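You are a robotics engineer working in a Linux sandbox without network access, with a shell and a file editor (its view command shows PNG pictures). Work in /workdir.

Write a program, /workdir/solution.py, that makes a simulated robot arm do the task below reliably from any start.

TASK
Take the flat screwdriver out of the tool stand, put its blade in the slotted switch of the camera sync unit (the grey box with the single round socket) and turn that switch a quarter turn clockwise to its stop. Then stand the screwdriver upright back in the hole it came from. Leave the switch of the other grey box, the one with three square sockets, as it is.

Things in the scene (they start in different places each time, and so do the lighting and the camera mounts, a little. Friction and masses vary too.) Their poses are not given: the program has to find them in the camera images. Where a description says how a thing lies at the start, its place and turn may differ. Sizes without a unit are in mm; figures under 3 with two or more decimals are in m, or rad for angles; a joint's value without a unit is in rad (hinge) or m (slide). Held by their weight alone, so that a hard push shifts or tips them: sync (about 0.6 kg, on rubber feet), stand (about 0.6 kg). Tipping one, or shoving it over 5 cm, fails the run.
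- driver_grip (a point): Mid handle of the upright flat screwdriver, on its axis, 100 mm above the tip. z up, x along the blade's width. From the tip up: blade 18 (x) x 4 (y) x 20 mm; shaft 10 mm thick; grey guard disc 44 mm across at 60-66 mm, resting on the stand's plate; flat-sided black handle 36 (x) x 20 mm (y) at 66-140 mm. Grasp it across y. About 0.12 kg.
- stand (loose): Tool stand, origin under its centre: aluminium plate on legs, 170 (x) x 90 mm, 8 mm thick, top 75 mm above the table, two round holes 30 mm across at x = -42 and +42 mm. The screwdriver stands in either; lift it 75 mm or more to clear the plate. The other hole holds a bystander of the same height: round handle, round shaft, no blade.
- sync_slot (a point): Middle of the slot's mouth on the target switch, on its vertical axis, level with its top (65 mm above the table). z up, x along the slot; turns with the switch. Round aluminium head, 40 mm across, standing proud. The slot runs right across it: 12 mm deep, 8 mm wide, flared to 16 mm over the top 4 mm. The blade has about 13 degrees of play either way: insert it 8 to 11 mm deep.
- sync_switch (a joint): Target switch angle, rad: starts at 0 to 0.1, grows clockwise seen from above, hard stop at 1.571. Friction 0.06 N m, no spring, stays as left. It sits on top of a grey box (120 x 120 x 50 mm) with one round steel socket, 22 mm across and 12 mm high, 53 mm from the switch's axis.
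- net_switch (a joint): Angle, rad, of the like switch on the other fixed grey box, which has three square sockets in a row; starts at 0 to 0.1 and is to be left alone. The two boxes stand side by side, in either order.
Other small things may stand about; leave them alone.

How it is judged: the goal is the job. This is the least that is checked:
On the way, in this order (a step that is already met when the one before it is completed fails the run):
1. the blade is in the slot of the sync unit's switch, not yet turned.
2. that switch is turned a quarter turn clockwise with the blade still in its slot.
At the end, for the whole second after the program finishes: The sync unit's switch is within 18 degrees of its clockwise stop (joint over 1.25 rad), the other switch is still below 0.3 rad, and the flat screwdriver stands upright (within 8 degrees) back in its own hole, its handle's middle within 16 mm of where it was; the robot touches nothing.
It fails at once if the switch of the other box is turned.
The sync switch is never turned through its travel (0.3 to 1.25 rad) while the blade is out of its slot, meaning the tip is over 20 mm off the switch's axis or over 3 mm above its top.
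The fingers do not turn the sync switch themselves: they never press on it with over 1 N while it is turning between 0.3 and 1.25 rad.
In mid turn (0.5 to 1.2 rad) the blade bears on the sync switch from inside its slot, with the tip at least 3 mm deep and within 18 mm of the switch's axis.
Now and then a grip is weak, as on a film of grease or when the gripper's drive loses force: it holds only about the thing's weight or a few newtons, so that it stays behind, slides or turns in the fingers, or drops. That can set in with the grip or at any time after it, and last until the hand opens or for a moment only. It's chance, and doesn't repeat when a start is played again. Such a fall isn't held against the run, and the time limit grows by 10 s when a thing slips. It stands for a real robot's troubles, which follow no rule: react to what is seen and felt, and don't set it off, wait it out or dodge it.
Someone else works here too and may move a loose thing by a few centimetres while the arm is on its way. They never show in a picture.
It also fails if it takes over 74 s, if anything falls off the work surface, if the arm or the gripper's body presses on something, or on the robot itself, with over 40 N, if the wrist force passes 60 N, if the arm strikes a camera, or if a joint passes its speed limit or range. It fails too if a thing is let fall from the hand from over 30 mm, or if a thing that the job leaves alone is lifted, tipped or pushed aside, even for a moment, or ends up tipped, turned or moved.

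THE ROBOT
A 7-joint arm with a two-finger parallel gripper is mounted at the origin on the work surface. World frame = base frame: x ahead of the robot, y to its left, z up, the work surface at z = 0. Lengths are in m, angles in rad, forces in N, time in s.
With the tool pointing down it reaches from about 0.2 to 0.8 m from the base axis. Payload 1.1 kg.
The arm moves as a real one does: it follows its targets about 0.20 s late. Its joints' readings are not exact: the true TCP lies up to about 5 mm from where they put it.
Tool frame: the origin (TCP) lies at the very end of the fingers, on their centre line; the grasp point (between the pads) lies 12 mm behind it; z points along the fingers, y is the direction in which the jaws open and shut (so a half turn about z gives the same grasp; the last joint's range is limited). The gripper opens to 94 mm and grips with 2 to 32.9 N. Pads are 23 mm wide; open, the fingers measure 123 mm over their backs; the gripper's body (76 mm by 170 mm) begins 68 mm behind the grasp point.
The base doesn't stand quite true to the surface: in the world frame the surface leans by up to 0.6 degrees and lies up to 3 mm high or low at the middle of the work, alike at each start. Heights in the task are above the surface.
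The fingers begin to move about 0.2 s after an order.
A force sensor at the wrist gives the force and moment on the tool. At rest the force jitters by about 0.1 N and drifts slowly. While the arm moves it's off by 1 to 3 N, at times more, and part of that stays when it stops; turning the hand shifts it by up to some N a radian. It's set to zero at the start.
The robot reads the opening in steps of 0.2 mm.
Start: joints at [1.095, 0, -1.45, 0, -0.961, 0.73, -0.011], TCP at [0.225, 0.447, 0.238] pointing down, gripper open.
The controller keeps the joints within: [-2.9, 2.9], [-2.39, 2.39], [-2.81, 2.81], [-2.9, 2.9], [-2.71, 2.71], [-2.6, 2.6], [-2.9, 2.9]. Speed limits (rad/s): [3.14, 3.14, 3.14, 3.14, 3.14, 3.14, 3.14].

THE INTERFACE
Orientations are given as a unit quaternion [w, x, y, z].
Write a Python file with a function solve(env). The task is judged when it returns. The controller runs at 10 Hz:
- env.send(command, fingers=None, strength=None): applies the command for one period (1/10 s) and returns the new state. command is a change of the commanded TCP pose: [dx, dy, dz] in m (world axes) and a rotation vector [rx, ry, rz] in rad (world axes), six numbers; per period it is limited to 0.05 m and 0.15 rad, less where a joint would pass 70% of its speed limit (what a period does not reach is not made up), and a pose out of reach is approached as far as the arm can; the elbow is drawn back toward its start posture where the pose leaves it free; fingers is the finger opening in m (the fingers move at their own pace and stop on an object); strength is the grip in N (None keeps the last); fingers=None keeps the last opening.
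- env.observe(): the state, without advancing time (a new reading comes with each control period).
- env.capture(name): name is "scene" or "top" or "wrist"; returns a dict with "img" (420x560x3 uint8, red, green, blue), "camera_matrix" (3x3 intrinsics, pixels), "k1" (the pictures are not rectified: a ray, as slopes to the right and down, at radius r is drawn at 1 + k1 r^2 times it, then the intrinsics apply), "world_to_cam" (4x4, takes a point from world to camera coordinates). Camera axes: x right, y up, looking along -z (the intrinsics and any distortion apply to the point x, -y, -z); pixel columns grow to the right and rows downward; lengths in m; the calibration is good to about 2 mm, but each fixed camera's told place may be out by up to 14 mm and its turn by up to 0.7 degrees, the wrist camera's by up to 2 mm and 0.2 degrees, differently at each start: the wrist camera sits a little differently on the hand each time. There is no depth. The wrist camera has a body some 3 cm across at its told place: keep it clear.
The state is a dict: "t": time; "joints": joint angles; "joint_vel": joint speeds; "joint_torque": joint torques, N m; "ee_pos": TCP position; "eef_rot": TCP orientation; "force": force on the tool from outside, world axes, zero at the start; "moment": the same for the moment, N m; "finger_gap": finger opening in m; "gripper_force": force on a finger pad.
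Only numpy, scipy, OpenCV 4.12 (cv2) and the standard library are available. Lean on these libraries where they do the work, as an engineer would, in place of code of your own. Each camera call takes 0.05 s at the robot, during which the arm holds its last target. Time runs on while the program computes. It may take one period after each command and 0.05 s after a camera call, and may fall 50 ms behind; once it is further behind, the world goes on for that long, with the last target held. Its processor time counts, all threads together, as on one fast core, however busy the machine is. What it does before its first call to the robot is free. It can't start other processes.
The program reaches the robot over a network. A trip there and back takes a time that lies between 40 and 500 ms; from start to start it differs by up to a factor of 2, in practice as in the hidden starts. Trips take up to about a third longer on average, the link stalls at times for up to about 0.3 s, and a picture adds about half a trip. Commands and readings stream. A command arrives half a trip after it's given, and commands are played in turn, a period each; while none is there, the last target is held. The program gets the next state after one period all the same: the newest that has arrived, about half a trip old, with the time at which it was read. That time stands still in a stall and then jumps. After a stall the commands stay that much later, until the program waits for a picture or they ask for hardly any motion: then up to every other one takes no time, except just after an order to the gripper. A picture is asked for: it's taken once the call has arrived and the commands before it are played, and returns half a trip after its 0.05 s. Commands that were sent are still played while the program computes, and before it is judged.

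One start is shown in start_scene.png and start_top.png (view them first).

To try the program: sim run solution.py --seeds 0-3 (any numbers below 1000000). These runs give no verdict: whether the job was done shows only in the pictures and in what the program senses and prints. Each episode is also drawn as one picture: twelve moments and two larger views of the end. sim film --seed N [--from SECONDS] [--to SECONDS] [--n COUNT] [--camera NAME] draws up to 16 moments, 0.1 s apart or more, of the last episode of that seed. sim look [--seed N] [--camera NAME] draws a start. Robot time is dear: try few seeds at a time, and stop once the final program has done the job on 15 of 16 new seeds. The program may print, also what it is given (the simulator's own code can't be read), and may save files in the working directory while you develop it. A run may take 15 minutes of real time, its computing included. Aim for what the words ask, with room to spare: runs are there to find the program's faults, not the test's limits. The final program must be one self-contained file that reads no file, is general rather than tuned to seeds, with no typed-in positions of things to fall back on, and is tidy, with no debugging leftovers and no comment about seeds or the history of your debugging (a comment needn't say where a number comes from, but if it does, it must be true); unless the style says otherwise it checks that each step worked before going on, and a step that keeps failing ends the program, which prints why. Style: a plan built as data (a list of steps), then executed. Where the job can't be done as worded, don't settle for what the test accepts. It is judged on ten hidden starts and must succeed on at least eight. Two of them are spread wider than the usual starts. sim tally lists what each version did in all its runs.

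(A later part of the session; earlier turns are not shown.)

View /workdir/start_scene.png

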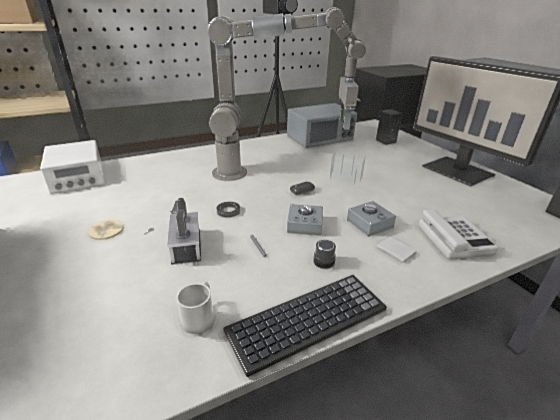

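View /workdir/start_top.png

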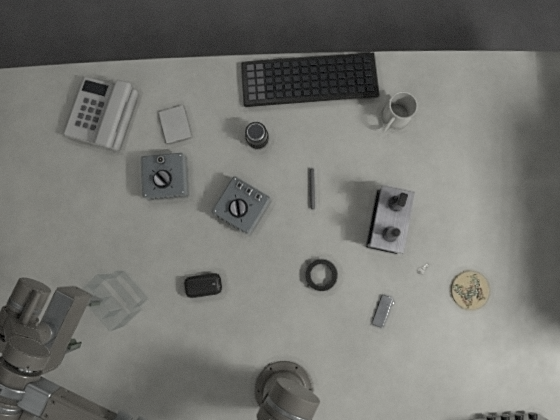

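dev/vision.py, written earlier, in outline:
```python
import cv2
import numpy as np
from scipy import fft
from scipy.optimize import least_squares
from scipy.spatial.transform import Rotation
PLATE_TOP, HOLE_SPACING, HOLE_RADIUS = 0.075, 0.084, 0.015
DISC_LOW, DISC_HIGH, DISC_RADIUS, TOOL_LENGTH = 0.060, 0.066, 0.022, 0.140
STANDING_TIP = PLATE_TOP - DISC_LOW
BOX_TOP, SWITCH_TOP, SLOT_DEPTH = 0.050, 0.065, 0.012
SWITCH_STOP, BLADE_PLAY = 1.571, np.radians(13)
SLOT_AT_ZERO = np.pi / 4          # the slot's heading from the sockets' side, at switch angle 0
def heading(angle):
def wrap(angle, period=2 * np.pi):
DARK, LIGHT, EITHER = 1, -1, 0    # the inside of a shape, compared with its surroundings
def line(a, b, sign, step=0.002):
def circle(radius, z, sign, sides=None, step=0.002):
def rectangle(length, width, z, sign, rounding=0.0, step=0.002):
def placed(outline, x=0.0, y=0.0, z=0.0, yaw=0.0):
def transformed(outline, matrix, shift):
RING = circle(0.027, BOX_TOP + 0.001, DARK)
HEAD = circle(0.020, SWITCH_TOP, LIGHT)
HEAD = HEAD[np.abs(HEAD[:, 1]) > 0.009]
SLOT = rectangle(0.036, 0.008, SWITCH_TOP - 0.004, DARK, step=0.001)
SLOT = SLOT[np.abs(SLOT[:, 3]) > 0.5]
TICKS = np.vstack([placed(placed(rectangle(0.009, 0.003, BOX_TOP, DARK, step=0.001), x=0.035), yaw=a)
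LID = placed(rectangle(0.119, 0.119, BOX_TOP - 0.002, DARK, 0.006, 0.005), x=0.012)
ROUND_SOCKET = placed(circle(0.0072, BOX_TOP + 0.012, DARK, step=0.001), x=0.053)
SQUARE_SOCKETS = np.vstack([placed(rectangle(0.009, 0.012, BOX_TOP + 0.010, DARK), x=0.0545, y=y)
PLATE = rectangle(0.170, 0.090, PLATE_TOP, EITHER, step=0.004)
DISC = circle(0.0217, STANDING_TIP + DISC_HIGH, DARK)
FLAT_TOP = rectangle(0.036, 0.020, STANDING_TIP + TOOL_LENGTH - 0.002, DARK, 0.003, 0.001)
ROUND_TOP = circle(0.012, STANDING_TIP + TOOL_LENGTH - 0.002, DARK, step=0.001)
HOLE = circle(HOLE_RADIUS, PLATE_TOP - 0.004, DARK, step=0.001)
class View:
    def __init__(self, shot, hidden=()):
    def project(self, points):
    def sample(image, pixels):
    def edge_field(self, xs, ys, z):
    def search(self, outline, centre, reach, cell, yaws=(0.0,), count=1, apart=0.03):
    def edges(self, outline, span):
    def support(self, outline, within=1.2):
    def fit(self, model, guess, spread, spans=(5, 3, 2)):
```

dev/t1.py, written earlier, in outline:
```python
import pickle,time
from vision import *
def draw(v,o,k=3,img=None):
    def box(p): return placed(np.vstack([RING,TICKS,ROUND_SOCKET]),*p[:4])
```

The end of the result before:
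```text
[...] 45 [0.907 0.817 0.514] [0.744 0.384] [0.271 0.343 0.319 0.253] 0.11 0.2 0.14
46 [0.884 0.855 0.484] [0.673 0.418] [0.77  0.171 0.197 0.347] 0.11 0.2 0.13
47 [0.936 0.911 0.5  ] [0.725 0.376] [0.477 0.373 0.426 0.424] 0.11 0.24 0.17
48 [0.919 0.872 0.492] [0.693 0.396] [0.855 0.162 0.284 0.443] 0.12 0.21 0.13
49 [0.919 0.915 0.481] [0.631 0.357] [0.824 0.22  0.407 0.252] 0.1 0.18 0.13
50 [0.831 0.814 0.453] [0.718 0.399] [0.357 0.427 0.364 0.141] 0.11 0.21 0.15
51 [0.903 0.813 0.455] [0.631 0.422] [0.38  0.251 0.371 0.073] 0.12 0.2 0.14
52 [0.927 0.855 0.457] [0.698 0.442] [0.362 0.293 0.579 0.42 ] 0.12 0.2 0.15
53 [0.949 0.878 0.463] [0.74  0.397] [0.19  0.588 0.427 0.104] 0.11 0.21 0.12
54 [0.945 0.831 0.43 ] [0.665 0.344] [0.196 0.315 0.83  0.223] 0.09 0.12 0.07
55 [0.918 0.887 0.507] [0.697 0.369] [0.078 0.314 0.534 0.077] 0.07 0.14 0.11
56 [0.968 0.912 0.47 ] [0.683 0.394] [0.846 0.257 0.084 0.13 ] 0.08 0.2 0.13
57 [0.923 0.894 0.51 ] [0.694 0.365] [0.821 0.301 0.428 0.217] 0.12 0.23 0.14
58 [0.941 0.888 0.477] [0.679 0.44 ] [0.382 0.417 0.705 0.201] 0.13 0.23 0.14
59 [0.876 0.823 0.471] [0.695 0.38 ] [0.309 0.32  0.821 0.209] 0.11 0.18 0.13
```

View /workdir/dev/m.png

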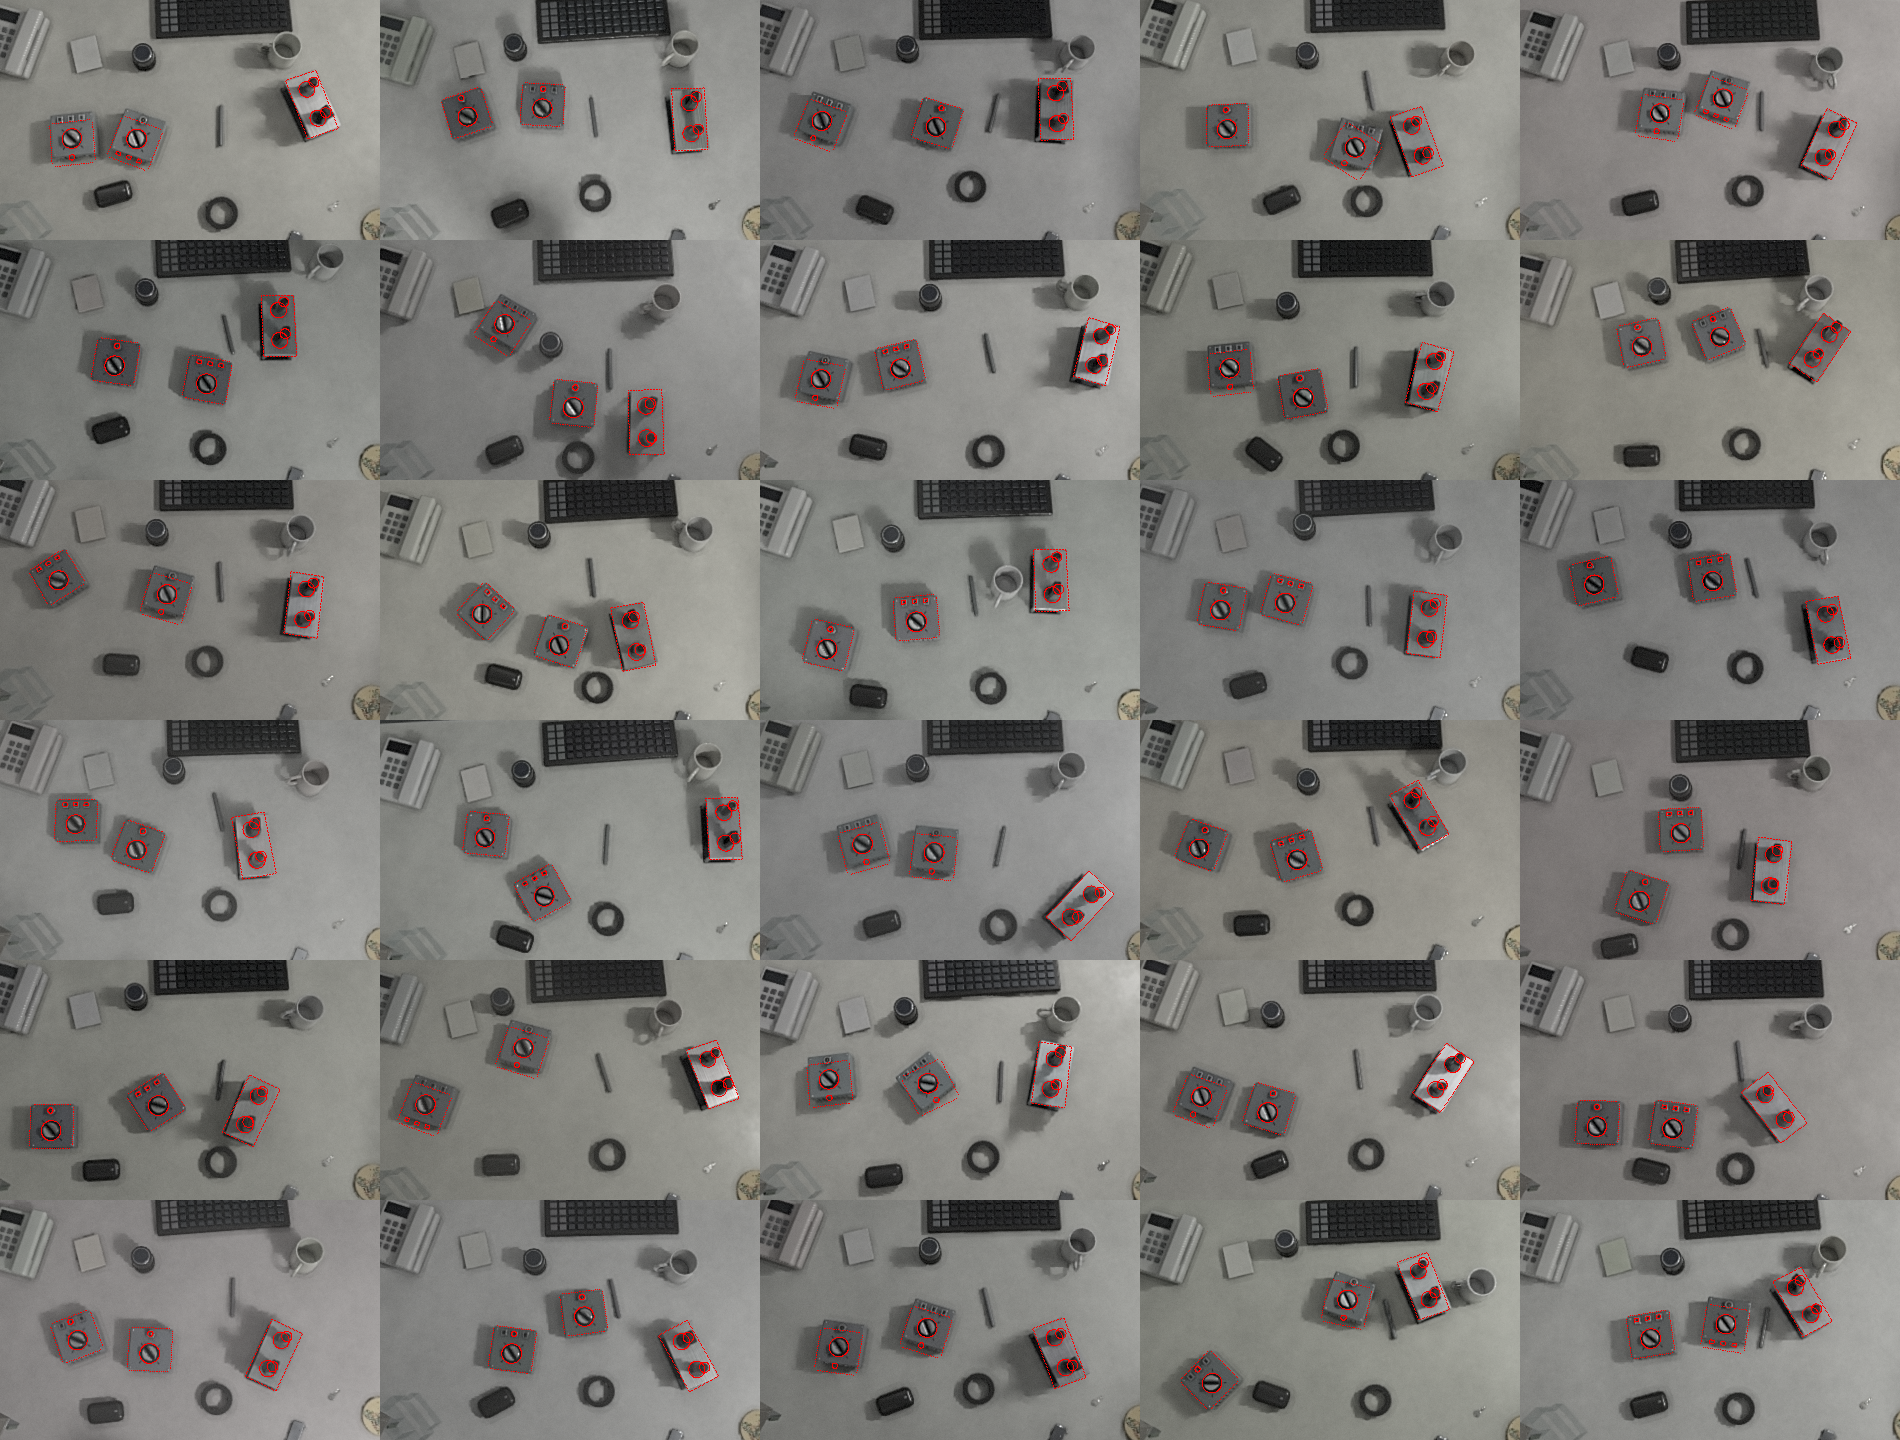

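```bash
cd /workdir/dev; cat > t2.py <<'E'
import pickle,time,glob,sys
from vision import *
np.set_printoptions(precision=2,suppress=True,linewidth=200)
cal=pickle.load(open('start_1799217252220.pkl','rb'))['top']
SW=np.vstack([RING,HEAD,SLOT[::2]])
ims=[];D=[]
for s in range(60):
    v=View(dict(cal,img=cv2.imread(f'top/{s}.png')[...,::-1].copy()))
    sw=v.search(SW,(.5,0),(.3,.55),.003,np.arange(0,np.pi,np.pi/8),2,.08)
    t=time.process_time();res=[];B=[]
    for _,x,y,a in sw[:2]:
        x,y,z,a=v.fit(lambda p:placed(SW,*p),[x,y,0,a],[.003,.003,.002,.2],(2,1.5))
        yaws=(a-np.pi/4+np.arange(-.15,.26,.025)+[[0],[np.pi]]).ravel()
        r=[v.search(o,(x,y),.0015,.0015,yaws)[0] for o in (ROUND_SOCKET,SQUARE_SOCKETS)]
        res.append([r[0][0],r[1][0]]); B.append(r)
    res=np.array(res); d=res[:,0]-res[:,1]; k=d.argmax(); D.append(abs(d[0]-d[1]))
    print(s,res[k],res[1-k],round(time.process_time()-t,2))
    im=v.colour[...,::-1].copy()
    b=B[k][0]
    for p in v.project(placed(circle(.016,.06,1)+[.053,0,0,0,0,0,0],b[1],b[2],0,b[3])[:,:3]): im[int(round(p[1])),int(round(p[0]))]=(0,0,255)
    ims.append(im[100:290,100:350])
print(min(D))
cv2.imwrite('m.png',np.vstack([np.hstack(ims[i*6:i*6+6]) for i in range(10)]))
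E
python3 t2.py
```

View /workdir/dev/m.png

```text
0 [0.91 0.51] [0.6  0.55] 0.13
1 [0.86 0.32] [0.2  0.35] 0.13
2 [0.84 0.41] [0.74 0.48] 0.12
3 [0.84 0.55] [0.71 0.53] 0.13
4 [0.79 0.46] [0.62 0.56] 0.13
5 [0.85 0.29] [0.48 0.49] 0.13
6 [0.86 0.32] [0.56 0.54] 0.13
7 [0.88 0.45] [0.56 0.44] 0.13
8 [0.9  0.25] [0.7 0.5] 0.13
9 [0.64 0.34] [0.4 0.4] 0.13
10 [0.82 0.47] [0.34 0.49] 0.14
11 [0.89 0.35] [0.56 0.47] 0.14
12 [0.91 0.29] [0.38 0.41] 0.13
13 [0.82 0.32] [0.56 0.44] 0.14
14 [0.92 0.37] [0.48 0.56] 0.07
15 [0.79 0.21] [0.39 0.5 ] 0.1
16 [0.67 0.34] [0.61 0.65] 0.1
17 [0.89 0.44] [0.47 0.47] 0.13
18 [0.89 0.17] [0.5  0.39] 0.13
19 [0.86 0.36] [0.42 0.37] 0.13
20 [0.88 0.26] [0.4  0.51] 0.14
21 [0.8  0.34] [0.6  0.54] 0.13
22 [0.88 0.53] [0.6  0.59] 0.15
23 [0.88 0.44] [0.51 0.45] 0.13
24 [0.87 0.48] [0.54 0.43] 0.13
25 [0.84 0.22] [0.41 0.44] 0.13
26 [0.86 0.24] [0.61 0.61] 0.13
27 [0.86 0.42] [0.55 0.48] 0.13
28 [0.87 0.51] [0.64 0.41] 0.14
29 [0.85 0.31] [0.53 0.5 ] 0.13
30 [0.91 0.3 ] [0.52 0.48] 0.13
31 [0.82 0.51] [0.57 0.56] 0.13
32 [0.89 0.4 ] [0.53 0.57] 0.13
33 [0.91 0.5 ] [0.53 0.58] 0.16
34 [0.81 0.37] [0.53 0.36] 0.13
35 [0.86 0.23] [0.51 0.48] 0.12
36 [0.84 0.26] [0.48 0.57] 0.13
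37 [0.87 0.44] [0.81 0.74] 0.07
38 [0.85 0.27] [0.51 0.49] 0.07
39 [0.9  0.42] [0.54 0.48] 0.07
40 [0.83 0.32] [0.46 0.5 ] 0.07
41 [0.83 0.3 ] [0.57 0.45] 0.07
42 [0.86 0.25] [0.67 0.66] 0.07
43 [0.91 0.25] [0.65 0.5 ] 0.08
44 [0.87 0.34] [0.53 0.56] 0.14
45 [0.82 0.39] [0.51 0.59] 0.1
46 [0.79 0.21] [0.63 0.38] 0.11
47 [0.92 0.56] [0.53 0.49] 0.1
48 [0.91 0.43] [0.52 0.46] 0.1
49 [0.84 0.23] [0.47 0.36] 0.1
50 [0.94 0.42] [0.58 0.57] 0.1
51 [0.89 0.43] [0.61 0.49] 0.13
52 [0.89 0.5 ] [0.58 0.52] 0.14
53 [0.87 0.39] [0.43 0.55] 0.07
54 [0.89 0.39] [0.6  0.41] 0.08
55 [0.86 0.29] [0.52 0.33] 0.1
56 [0.9  0.26] [0.56 0.39] 0.11
57 [0.87 0.3 ] [0.48 0.51] 0.1
58 [0.8  0.21] [0.43 0.53] 0.14
59 [0.85 0.47] [0.55 0.43] 0.11
0.11078029870986938
```

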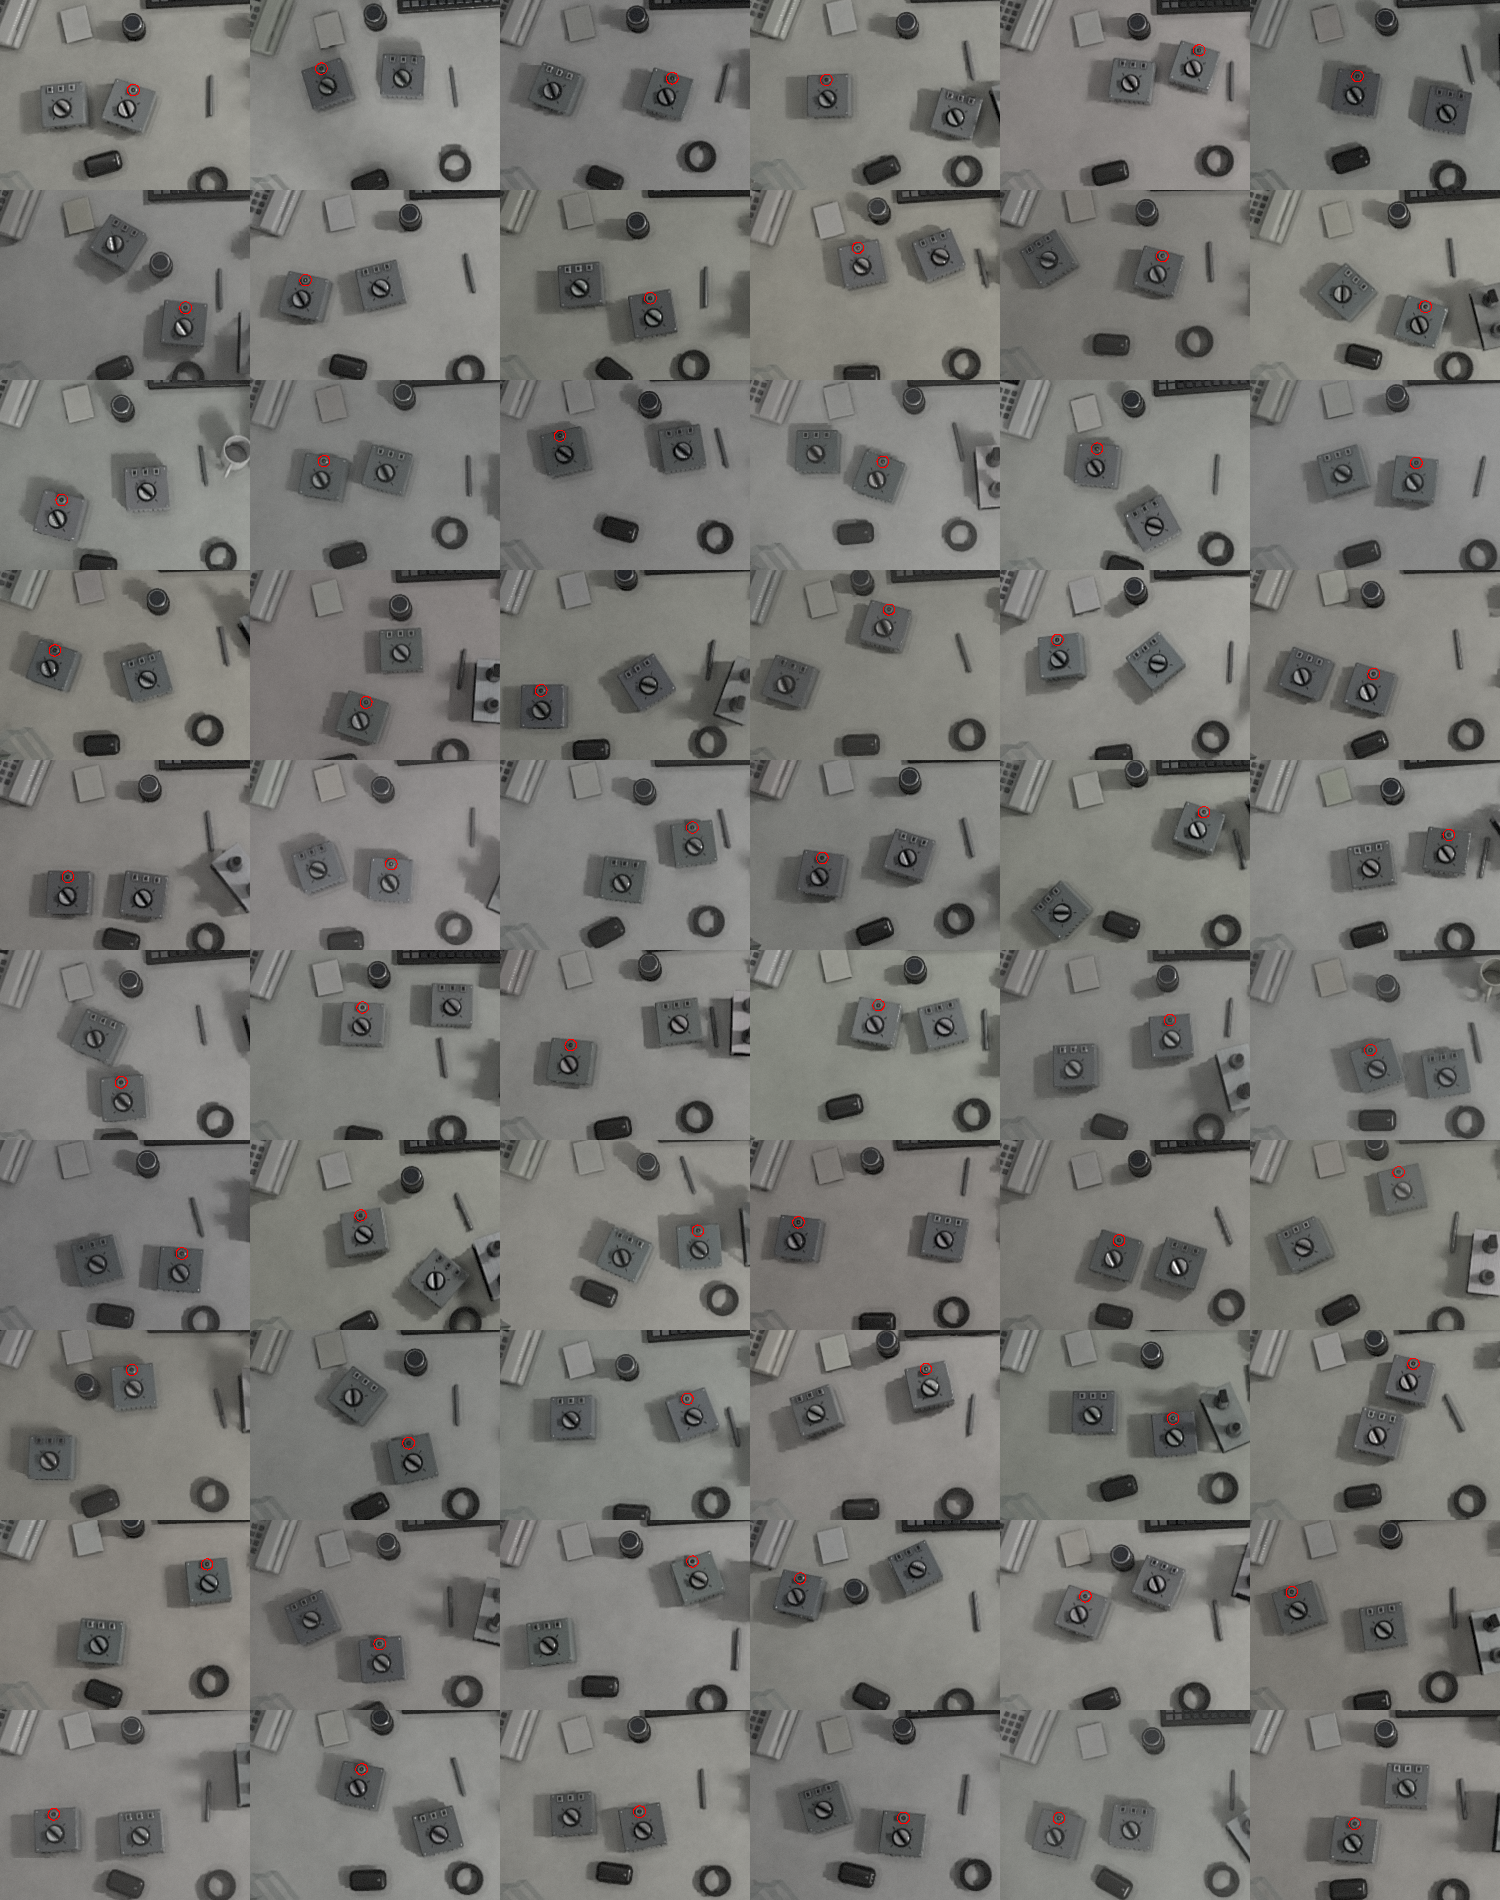

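```bash
cd /workdir/dev; cat >> vision.py <<'E'


# The screwdriver as the wrist camera sees it in the hand: origin at the tip, x toward the camera.
RIMS = np.vstack([circle(DISC_RADIUS, z, EITHER, 16, 0.0015) for z in (DISC_LOW, DISC_HIGH)])
HELD = np.vstack([RIMS[RIMS[:, 0] > 0.006],
                  line([0.009, -0.002, 0], [0.009, 0.002, 0], EITHER, 0.001),
                  *[line([0.009, y, 0], [0.009, y, 0.008], EITHER, 0.002) for y in (-0.002, 0.002)]])
PADS = np.array([0, 0, 0.012])


def in_hand(outline, x, y, length, tilt):
    """The tool's outline in the hand's frame: its tip is length below the TCP before it tilts about the pads."""
    c, s = np.cos(tilt), np.sin(tilt)
    matrix = np.array([[c, 0, -s], [0, 1, 0], [s, 0, c]])
    return transformed(outline, matrix, PADS + matrix @ ([x, y, -length] - PADS))
E
cat > t3.py <<'E'
import pickle,time
from vision import *
from t1 import draw
np.set_printoptions(precision=4,suppress=True,linewidth=200)
_,a=pickle.load(open('p1.pkl','rb')); _,b=pickle.load(open('p2.pkl','rb'))
ims=[]
STAND=np.vstack([PLATE,*[placed(o,x=x) for x in (-.042,.042) for o in (DISC,circle(.013,.153,DARK))]])
for c,s in [a[4],a[5],a[6],a[7],b[0],b[1],b[15],b[16]]:
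    v=View(c,[(0,240,560,420)]); t=time.process_time()
    r=v.search(STAND,(.59,-.335),.06,.002,.4+np.arange(-.4,.41,.04))[0]
    out=[];O=[]
    for sg in (-1,1):
        c0=np.r_[r[1:3],0]+sg*.042*heading(r[3])
        f=v.search(FLAT_TOP,c0,.012,.001,np.arange(0,np.pi,.1))[0]; g=v.search(ROUND_TOP,c0,.012,.001)[0]
        out.append((f[0],g[0]))
        if f[0]>g[0] and sg==-1:
            p=v.fit(lambda p:placed(np.vstack([FLAT_TOP]),*p),[f[1],f[2],0,f[3]],[.003,.003,.001,.1],(3,2)); O.append(placed(np.vstack([FLAT_TOP,DISC]),*p))
            sup=v.support(placed(FLAT_TOP,*p))
        else: O.append(placed(np.vstack([ROUND_TOP,DISC]),g[1],g[2]))
    q=v.fit(lambda p:placed(np.vstack([PLATE,placed(DISC,x=.042),placed(DISC,x=-.042)]),*p),[r[1],r[2],0,r[3]],[.003,.003,.004,.05],(3,2))
    O.append(placed(PLATE,*q))
    print(np.array(r),np.ravel(out),p,round(sup,2),q,round(time.process_time()-t,2))
    ims.append(draw(v,np.vstack(O))[:750,550:1250])
cv2.imwrite('m.png',np.vstack([np.hstack(ims[:3]),np.hstack(ims[3:6])]))
ims=[]
c,s=b[3]; T=np.eye(4); T[:3,:3]=Rotation.from_quat(s['eef_rot'],scalar_first=True).as_matrix()@np.diag([-1,1,-1]); T[:3,3]=s['ee_pos']; H=c['world_to_cam']@T
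for i in (3,4,5,6,8,9,10,11,12,13,14):
    v=View(dict(b[i][0],world_to_cam=H),[(0,251,560,420)])
    p=v.fit(lambda p:in_hand(HELD,*p),[0,0,.082,0],[.001,.002,.004,.003],(4,2,1.5))
    q=v.fit(lambda q:in_hand(HELD,0,p[1],*q),p[2:],[.01,.1],(2,1.5))
    print(i,p,q,v.support(in_hand(HELD,*p)))
    ims.append(draw(v,in_hand(HELD,*p),5)[950:1350,1200:1850])
cv2.imwrite('m2.png',np.vstack([np.hstack(ims[i*3:i*3+3]) for i in range(3)]))
for i in (5,6,13,14):
    v=View(b[i][0],[(0,240,560,420),(245,195,365,240)])
    r=v.search(HOLE,(.56,-.35),.12,.0015,count=3)
    p=v.fit(lambda p:placed(HOLE,*p),[*r[0][1:3],0],[.002,.002,.001],(3,2))
    print(np.array(r)[:,:3].ravel(),p,v.support(placed(HOLE,*p)))
E
python3 t3.py
```

View /workdir/dev/m.png

View /workdir/dev/m2.png

```text
[ 0.4998  0.596  -0.333   0.44  ] [0.9214 0.4827 0.6323 0.5516] [ 0.5576 -0.3527 -0.0027  0.577 ] 1.0 [ 0.5965 -0.3334  0.0038  0.4374] 0.21
[ 0.364  0.594 -0.337  0.4  ] [0.8268 0.5918 0.1652 0.    ] [ 0.5584 -0.3524 -0.0029  0.5775] 1.0 [ 0.5945 -0.336  -0.004   0.3964] 0.19
[ 0.4155  0.596  -0.335   0.4   ] [0.6906 0.56   0.578  0.4951] [ 0.5573 -0.3519 -0.003   0.5736] 1.0 [ 0.5967 -0.3354  0.001   0.3956] 0.16
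[ 0.374  0.596 -0.337  0.36 ] [0.9598 0.5213 0.2961 0.2302] [ 0.5597 -0.3518 -0.0027  0.578 ] 1.0 [ 0.5965 -0.3363 -0.0016  0.3766] 0.18
[ 0.378  0.596 -0.337  0.4  ] [0.9224 0.5288 0.3042 0.2758] [ 0.5587 -0.3524 -0.0024  0.5758] 0.93 [ 0.5973 -0.3357  0.0045  0.3996] 0.18
[ 0.4378  0.6    -0.335   0.36  ] [0.3919 0.2917 0.6873 0.5653] [ 0.5729 -0.3381 -0.      1.0183] 0.46 [ 0.5991 -0.3349  0.003   0.3766] 0.16
[ 0.4731  0.6    -0.335   0.36  ] [0.4697 0.3859 0.667  0.5665] [ 0.5733 -0.3388  0.0003  0.7093] 0.42 [ 0.5989 -0.3351  0.0038  0.3881] 0.17
[ 0.3446  0.596  -0.337   0.4   ] [0.9148 0.5488 0.1242 0.0518] [ 0.5595 -0.3538 -0.0027  0.5744] 1.0 [ 0.5968 -0.3365  0.0028  0.3874] 0.16
3 [-0.0004 -0.0015  0.083   0.001 ] [0.082  0.0061] 0.6447368421052632
4 [ 0.0004 -0.0008  0.0803 -0.0051] [ 0.0819 -0.0073] 0.8157894736842105
5 [ 0.0013 -0.0007  0.0784 -0.0088] [0.076  0.0087] 0.75
6 [ 0.0007 -0.0008  0.0802 -0.0103] [ 0.0828 -0.0138] 0.5921052631578947
8 [-0.0007 -0.0011  0.0815 -0.005 ] [ 0.0796 -0.007 ] 0.6944444444444444
9 [ 0.0002 -0.0004  0.0801 -0.0061] [ 0.0801 -0.0053] 0.618421052631579
10 [-0.     -0.0006  0.0808 -0.007 ] [ 0.0813 -0.0133] 0.7368421052631579
11 [ 0.0005 -0.0008  0.079  -0.0068] [ 0.0812 -0.0135] 0.8243243243243243
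12 [ 0.001  -0.0006  0.0776 -0.0078] [0.0738 0.0158] 0.8243243243243243
13 [ 0.0008 -0.0007  0.0801 -0.01  ] [ 0.083 -0.015] 0.5789473684210527
14 [ 0.0009 -0.0007  0.0794 -0.0102] [ 0.0807 -0.0069] 0.7763157894736842
[ 0.9638  0.6455 -0.326   0.5476  0.632  -0.2945  0.5075  0.536  -0.2975] [ 0.6444 -0.3255  0.0009] 0.6702127659574468
[ 0.9922  0.5585 -0.353   0.486   0.5225 -0.302   0.3651  0.521  -0.272 ] [ 0.5588 -0.3522  0.0014] 0.8829787234042553
[ 0.9921  0.5585 -0.353   0.4937  0.527  -0.3005  0.372   0.521  -0.2705] [ 0.5588 -0.3522  0.0001] 1.0
[ 0.9647  0.6485 -0.3275  0.541   0.6335 -0.2945  0.481   0.5345 -0.2975] [ 0.6491 -0.3279 -0.0087] 0.9148936170212766
```

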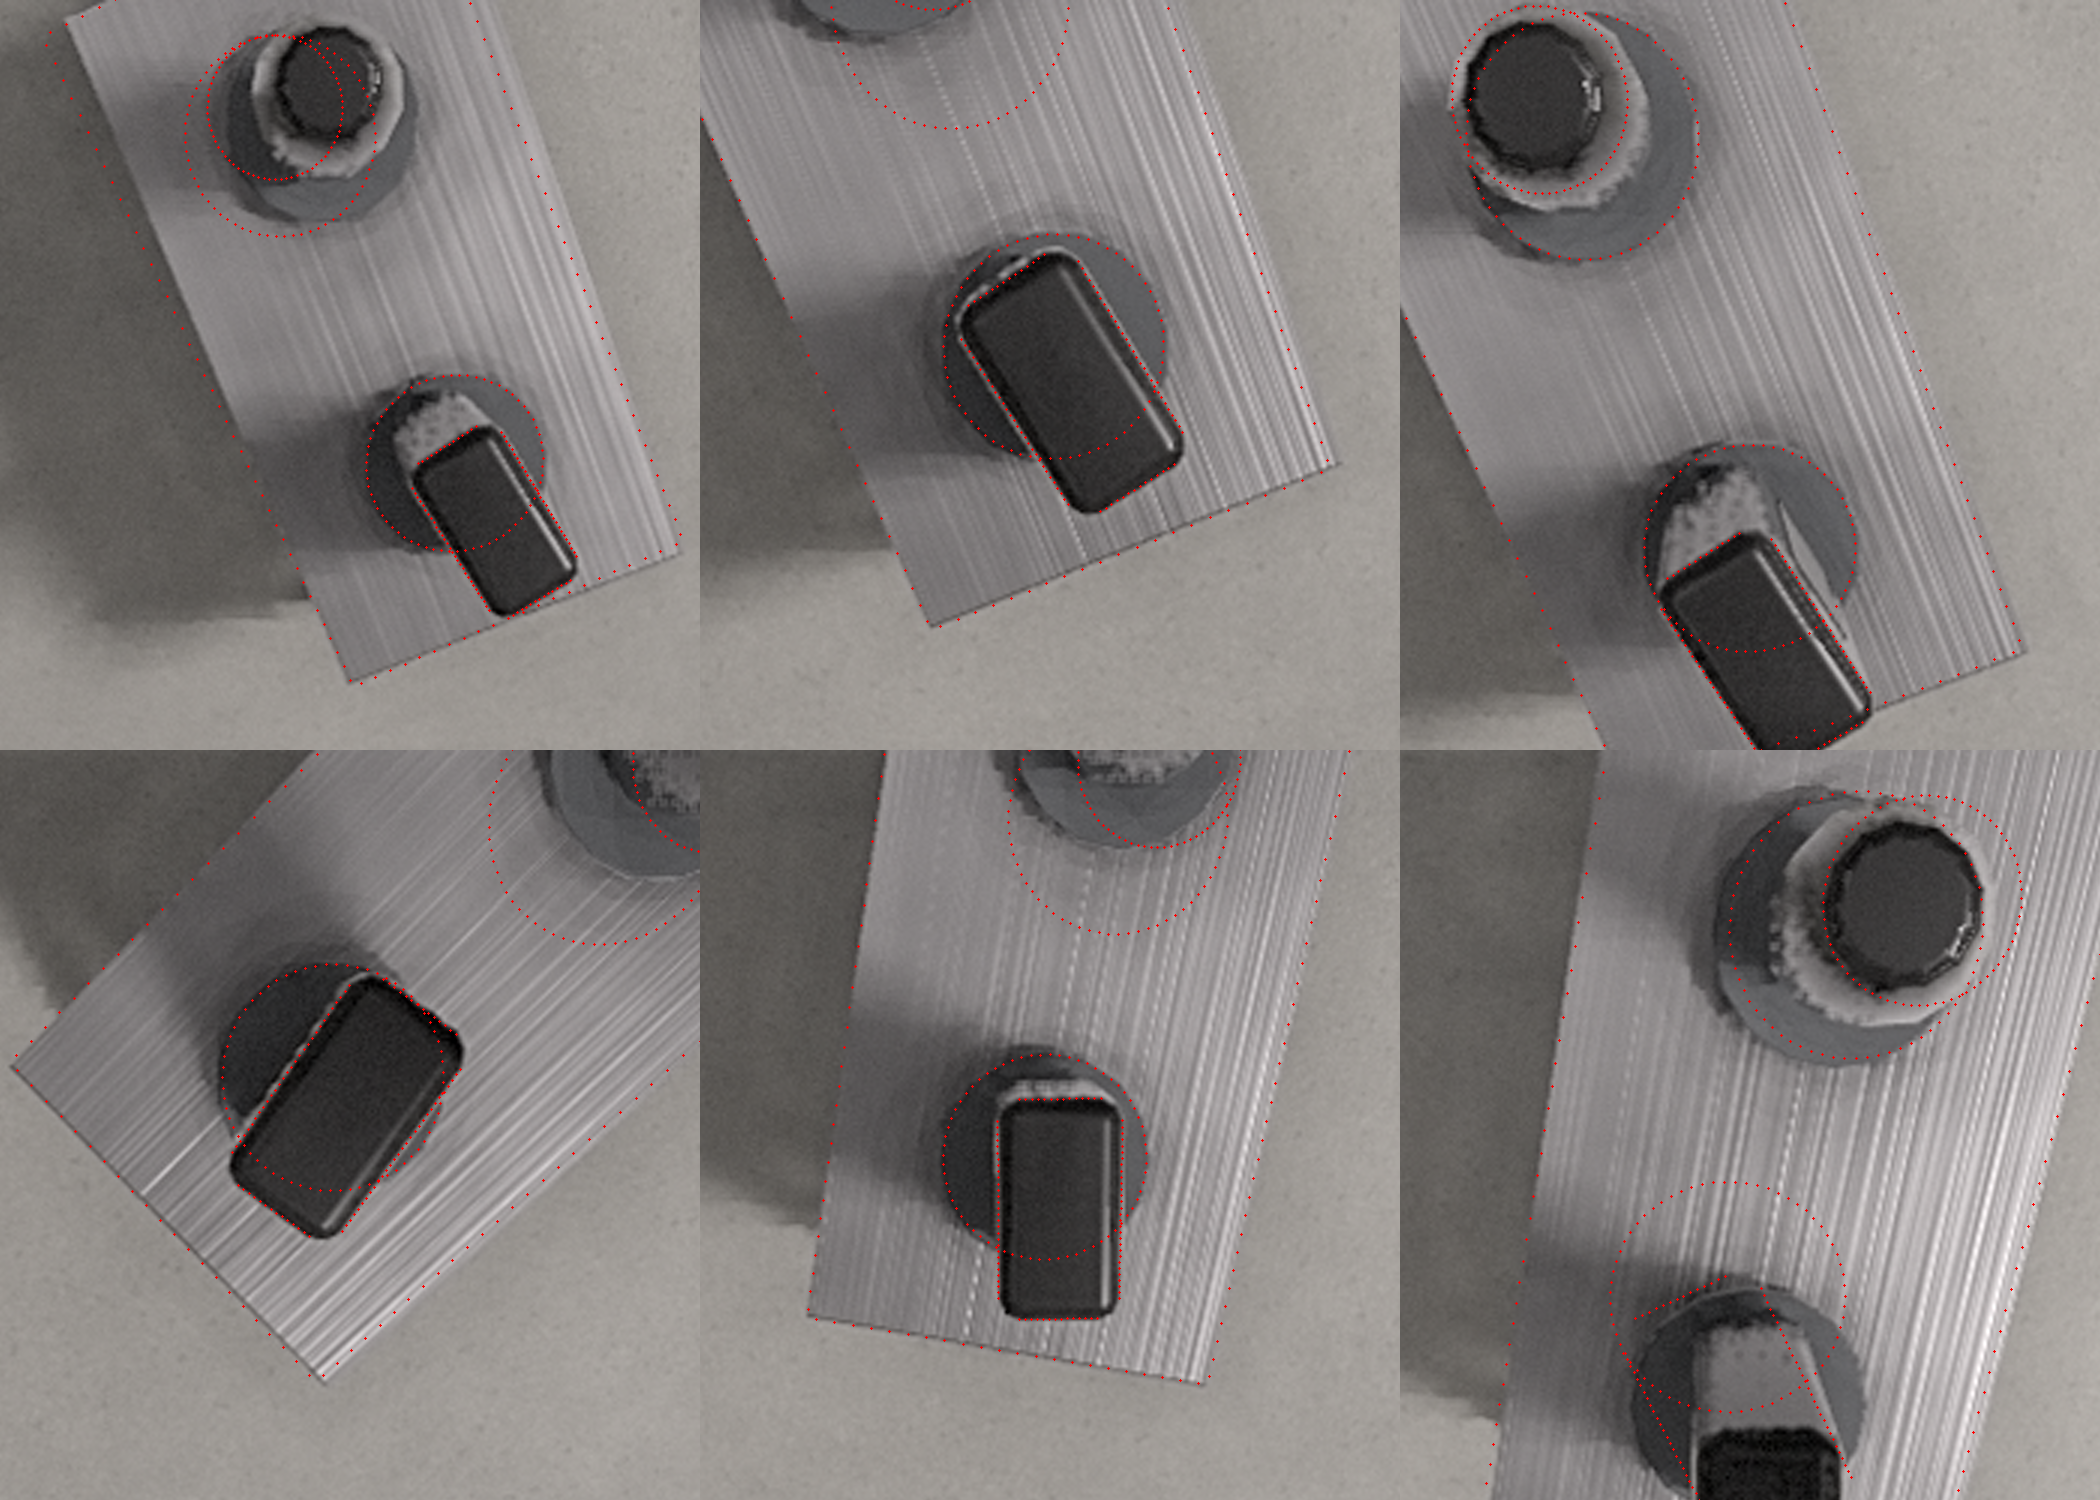

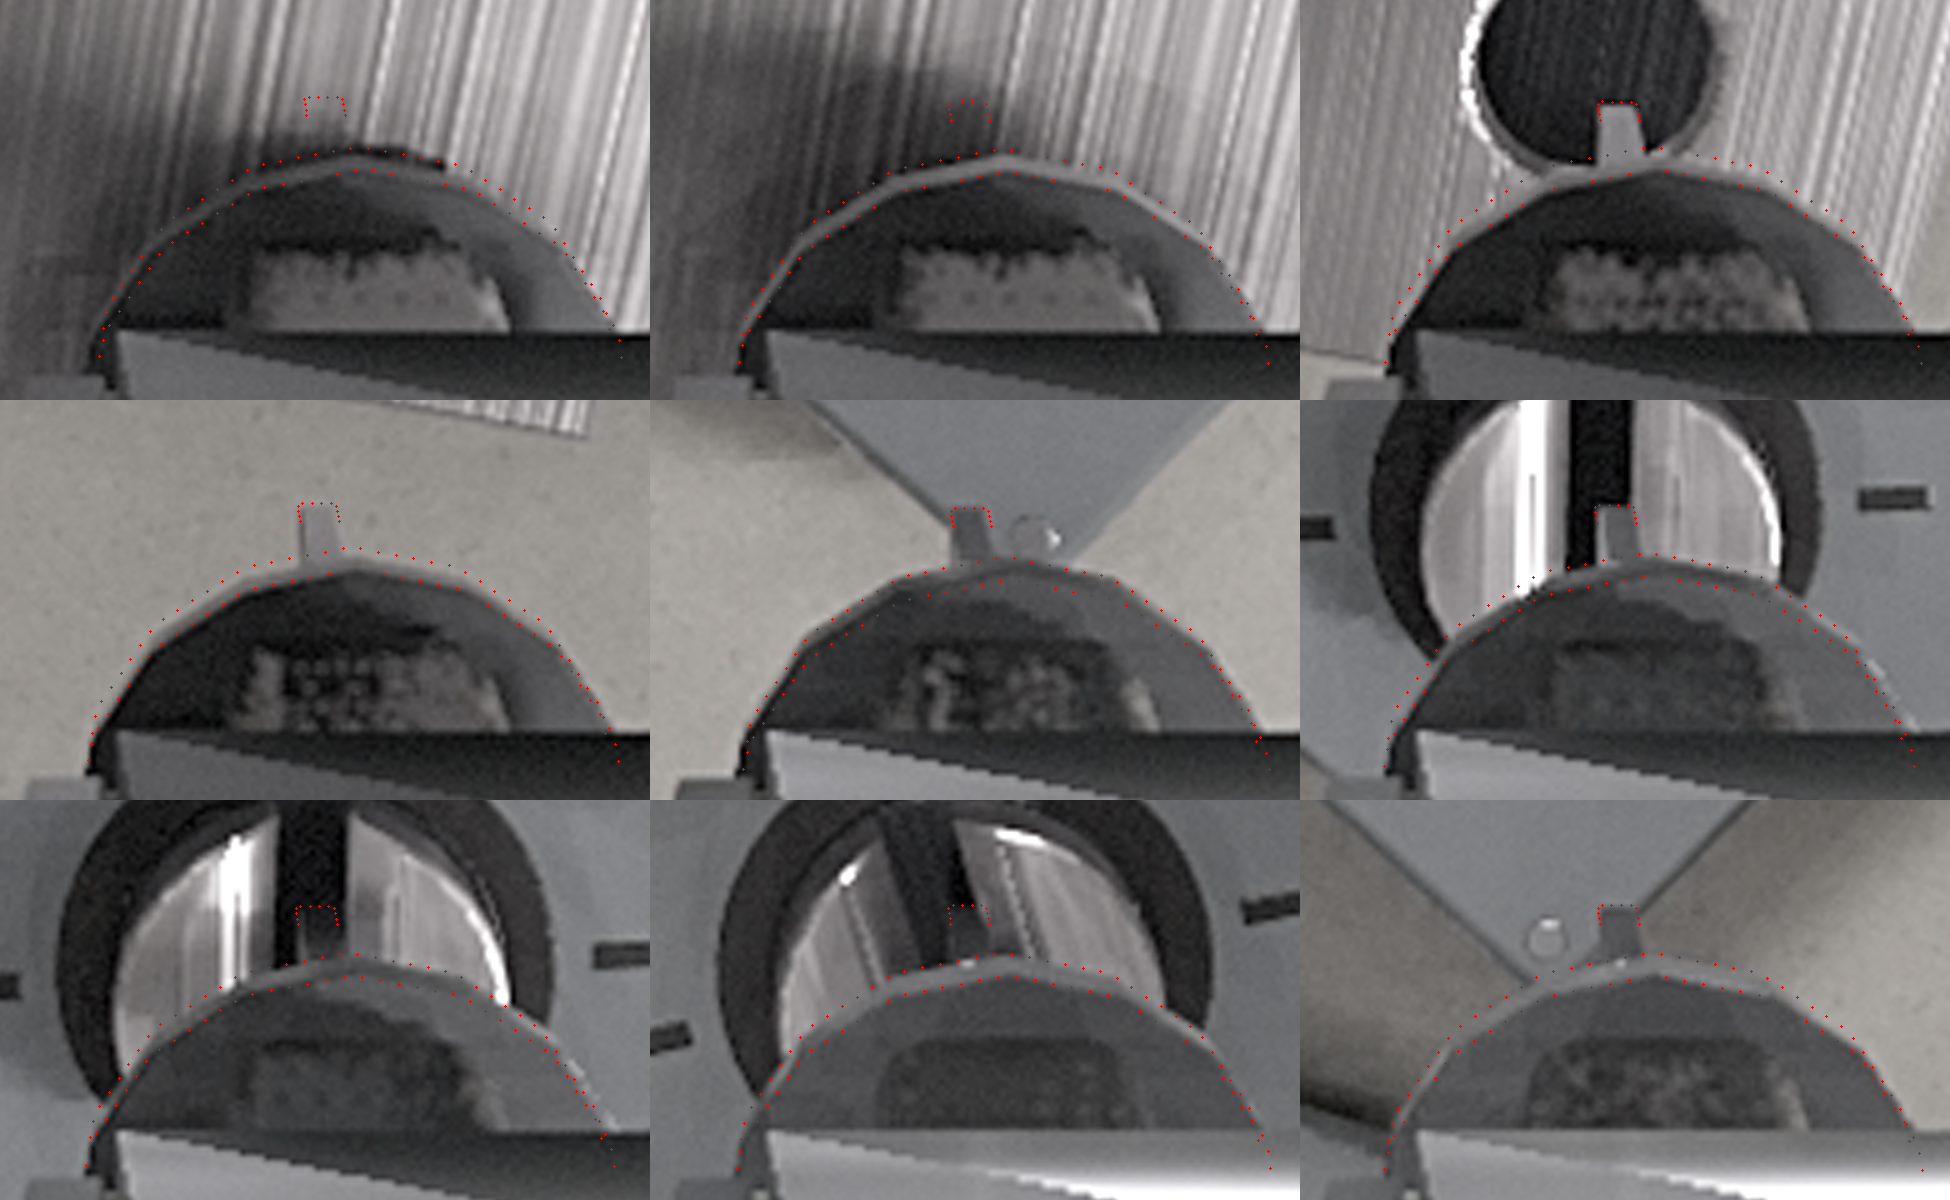

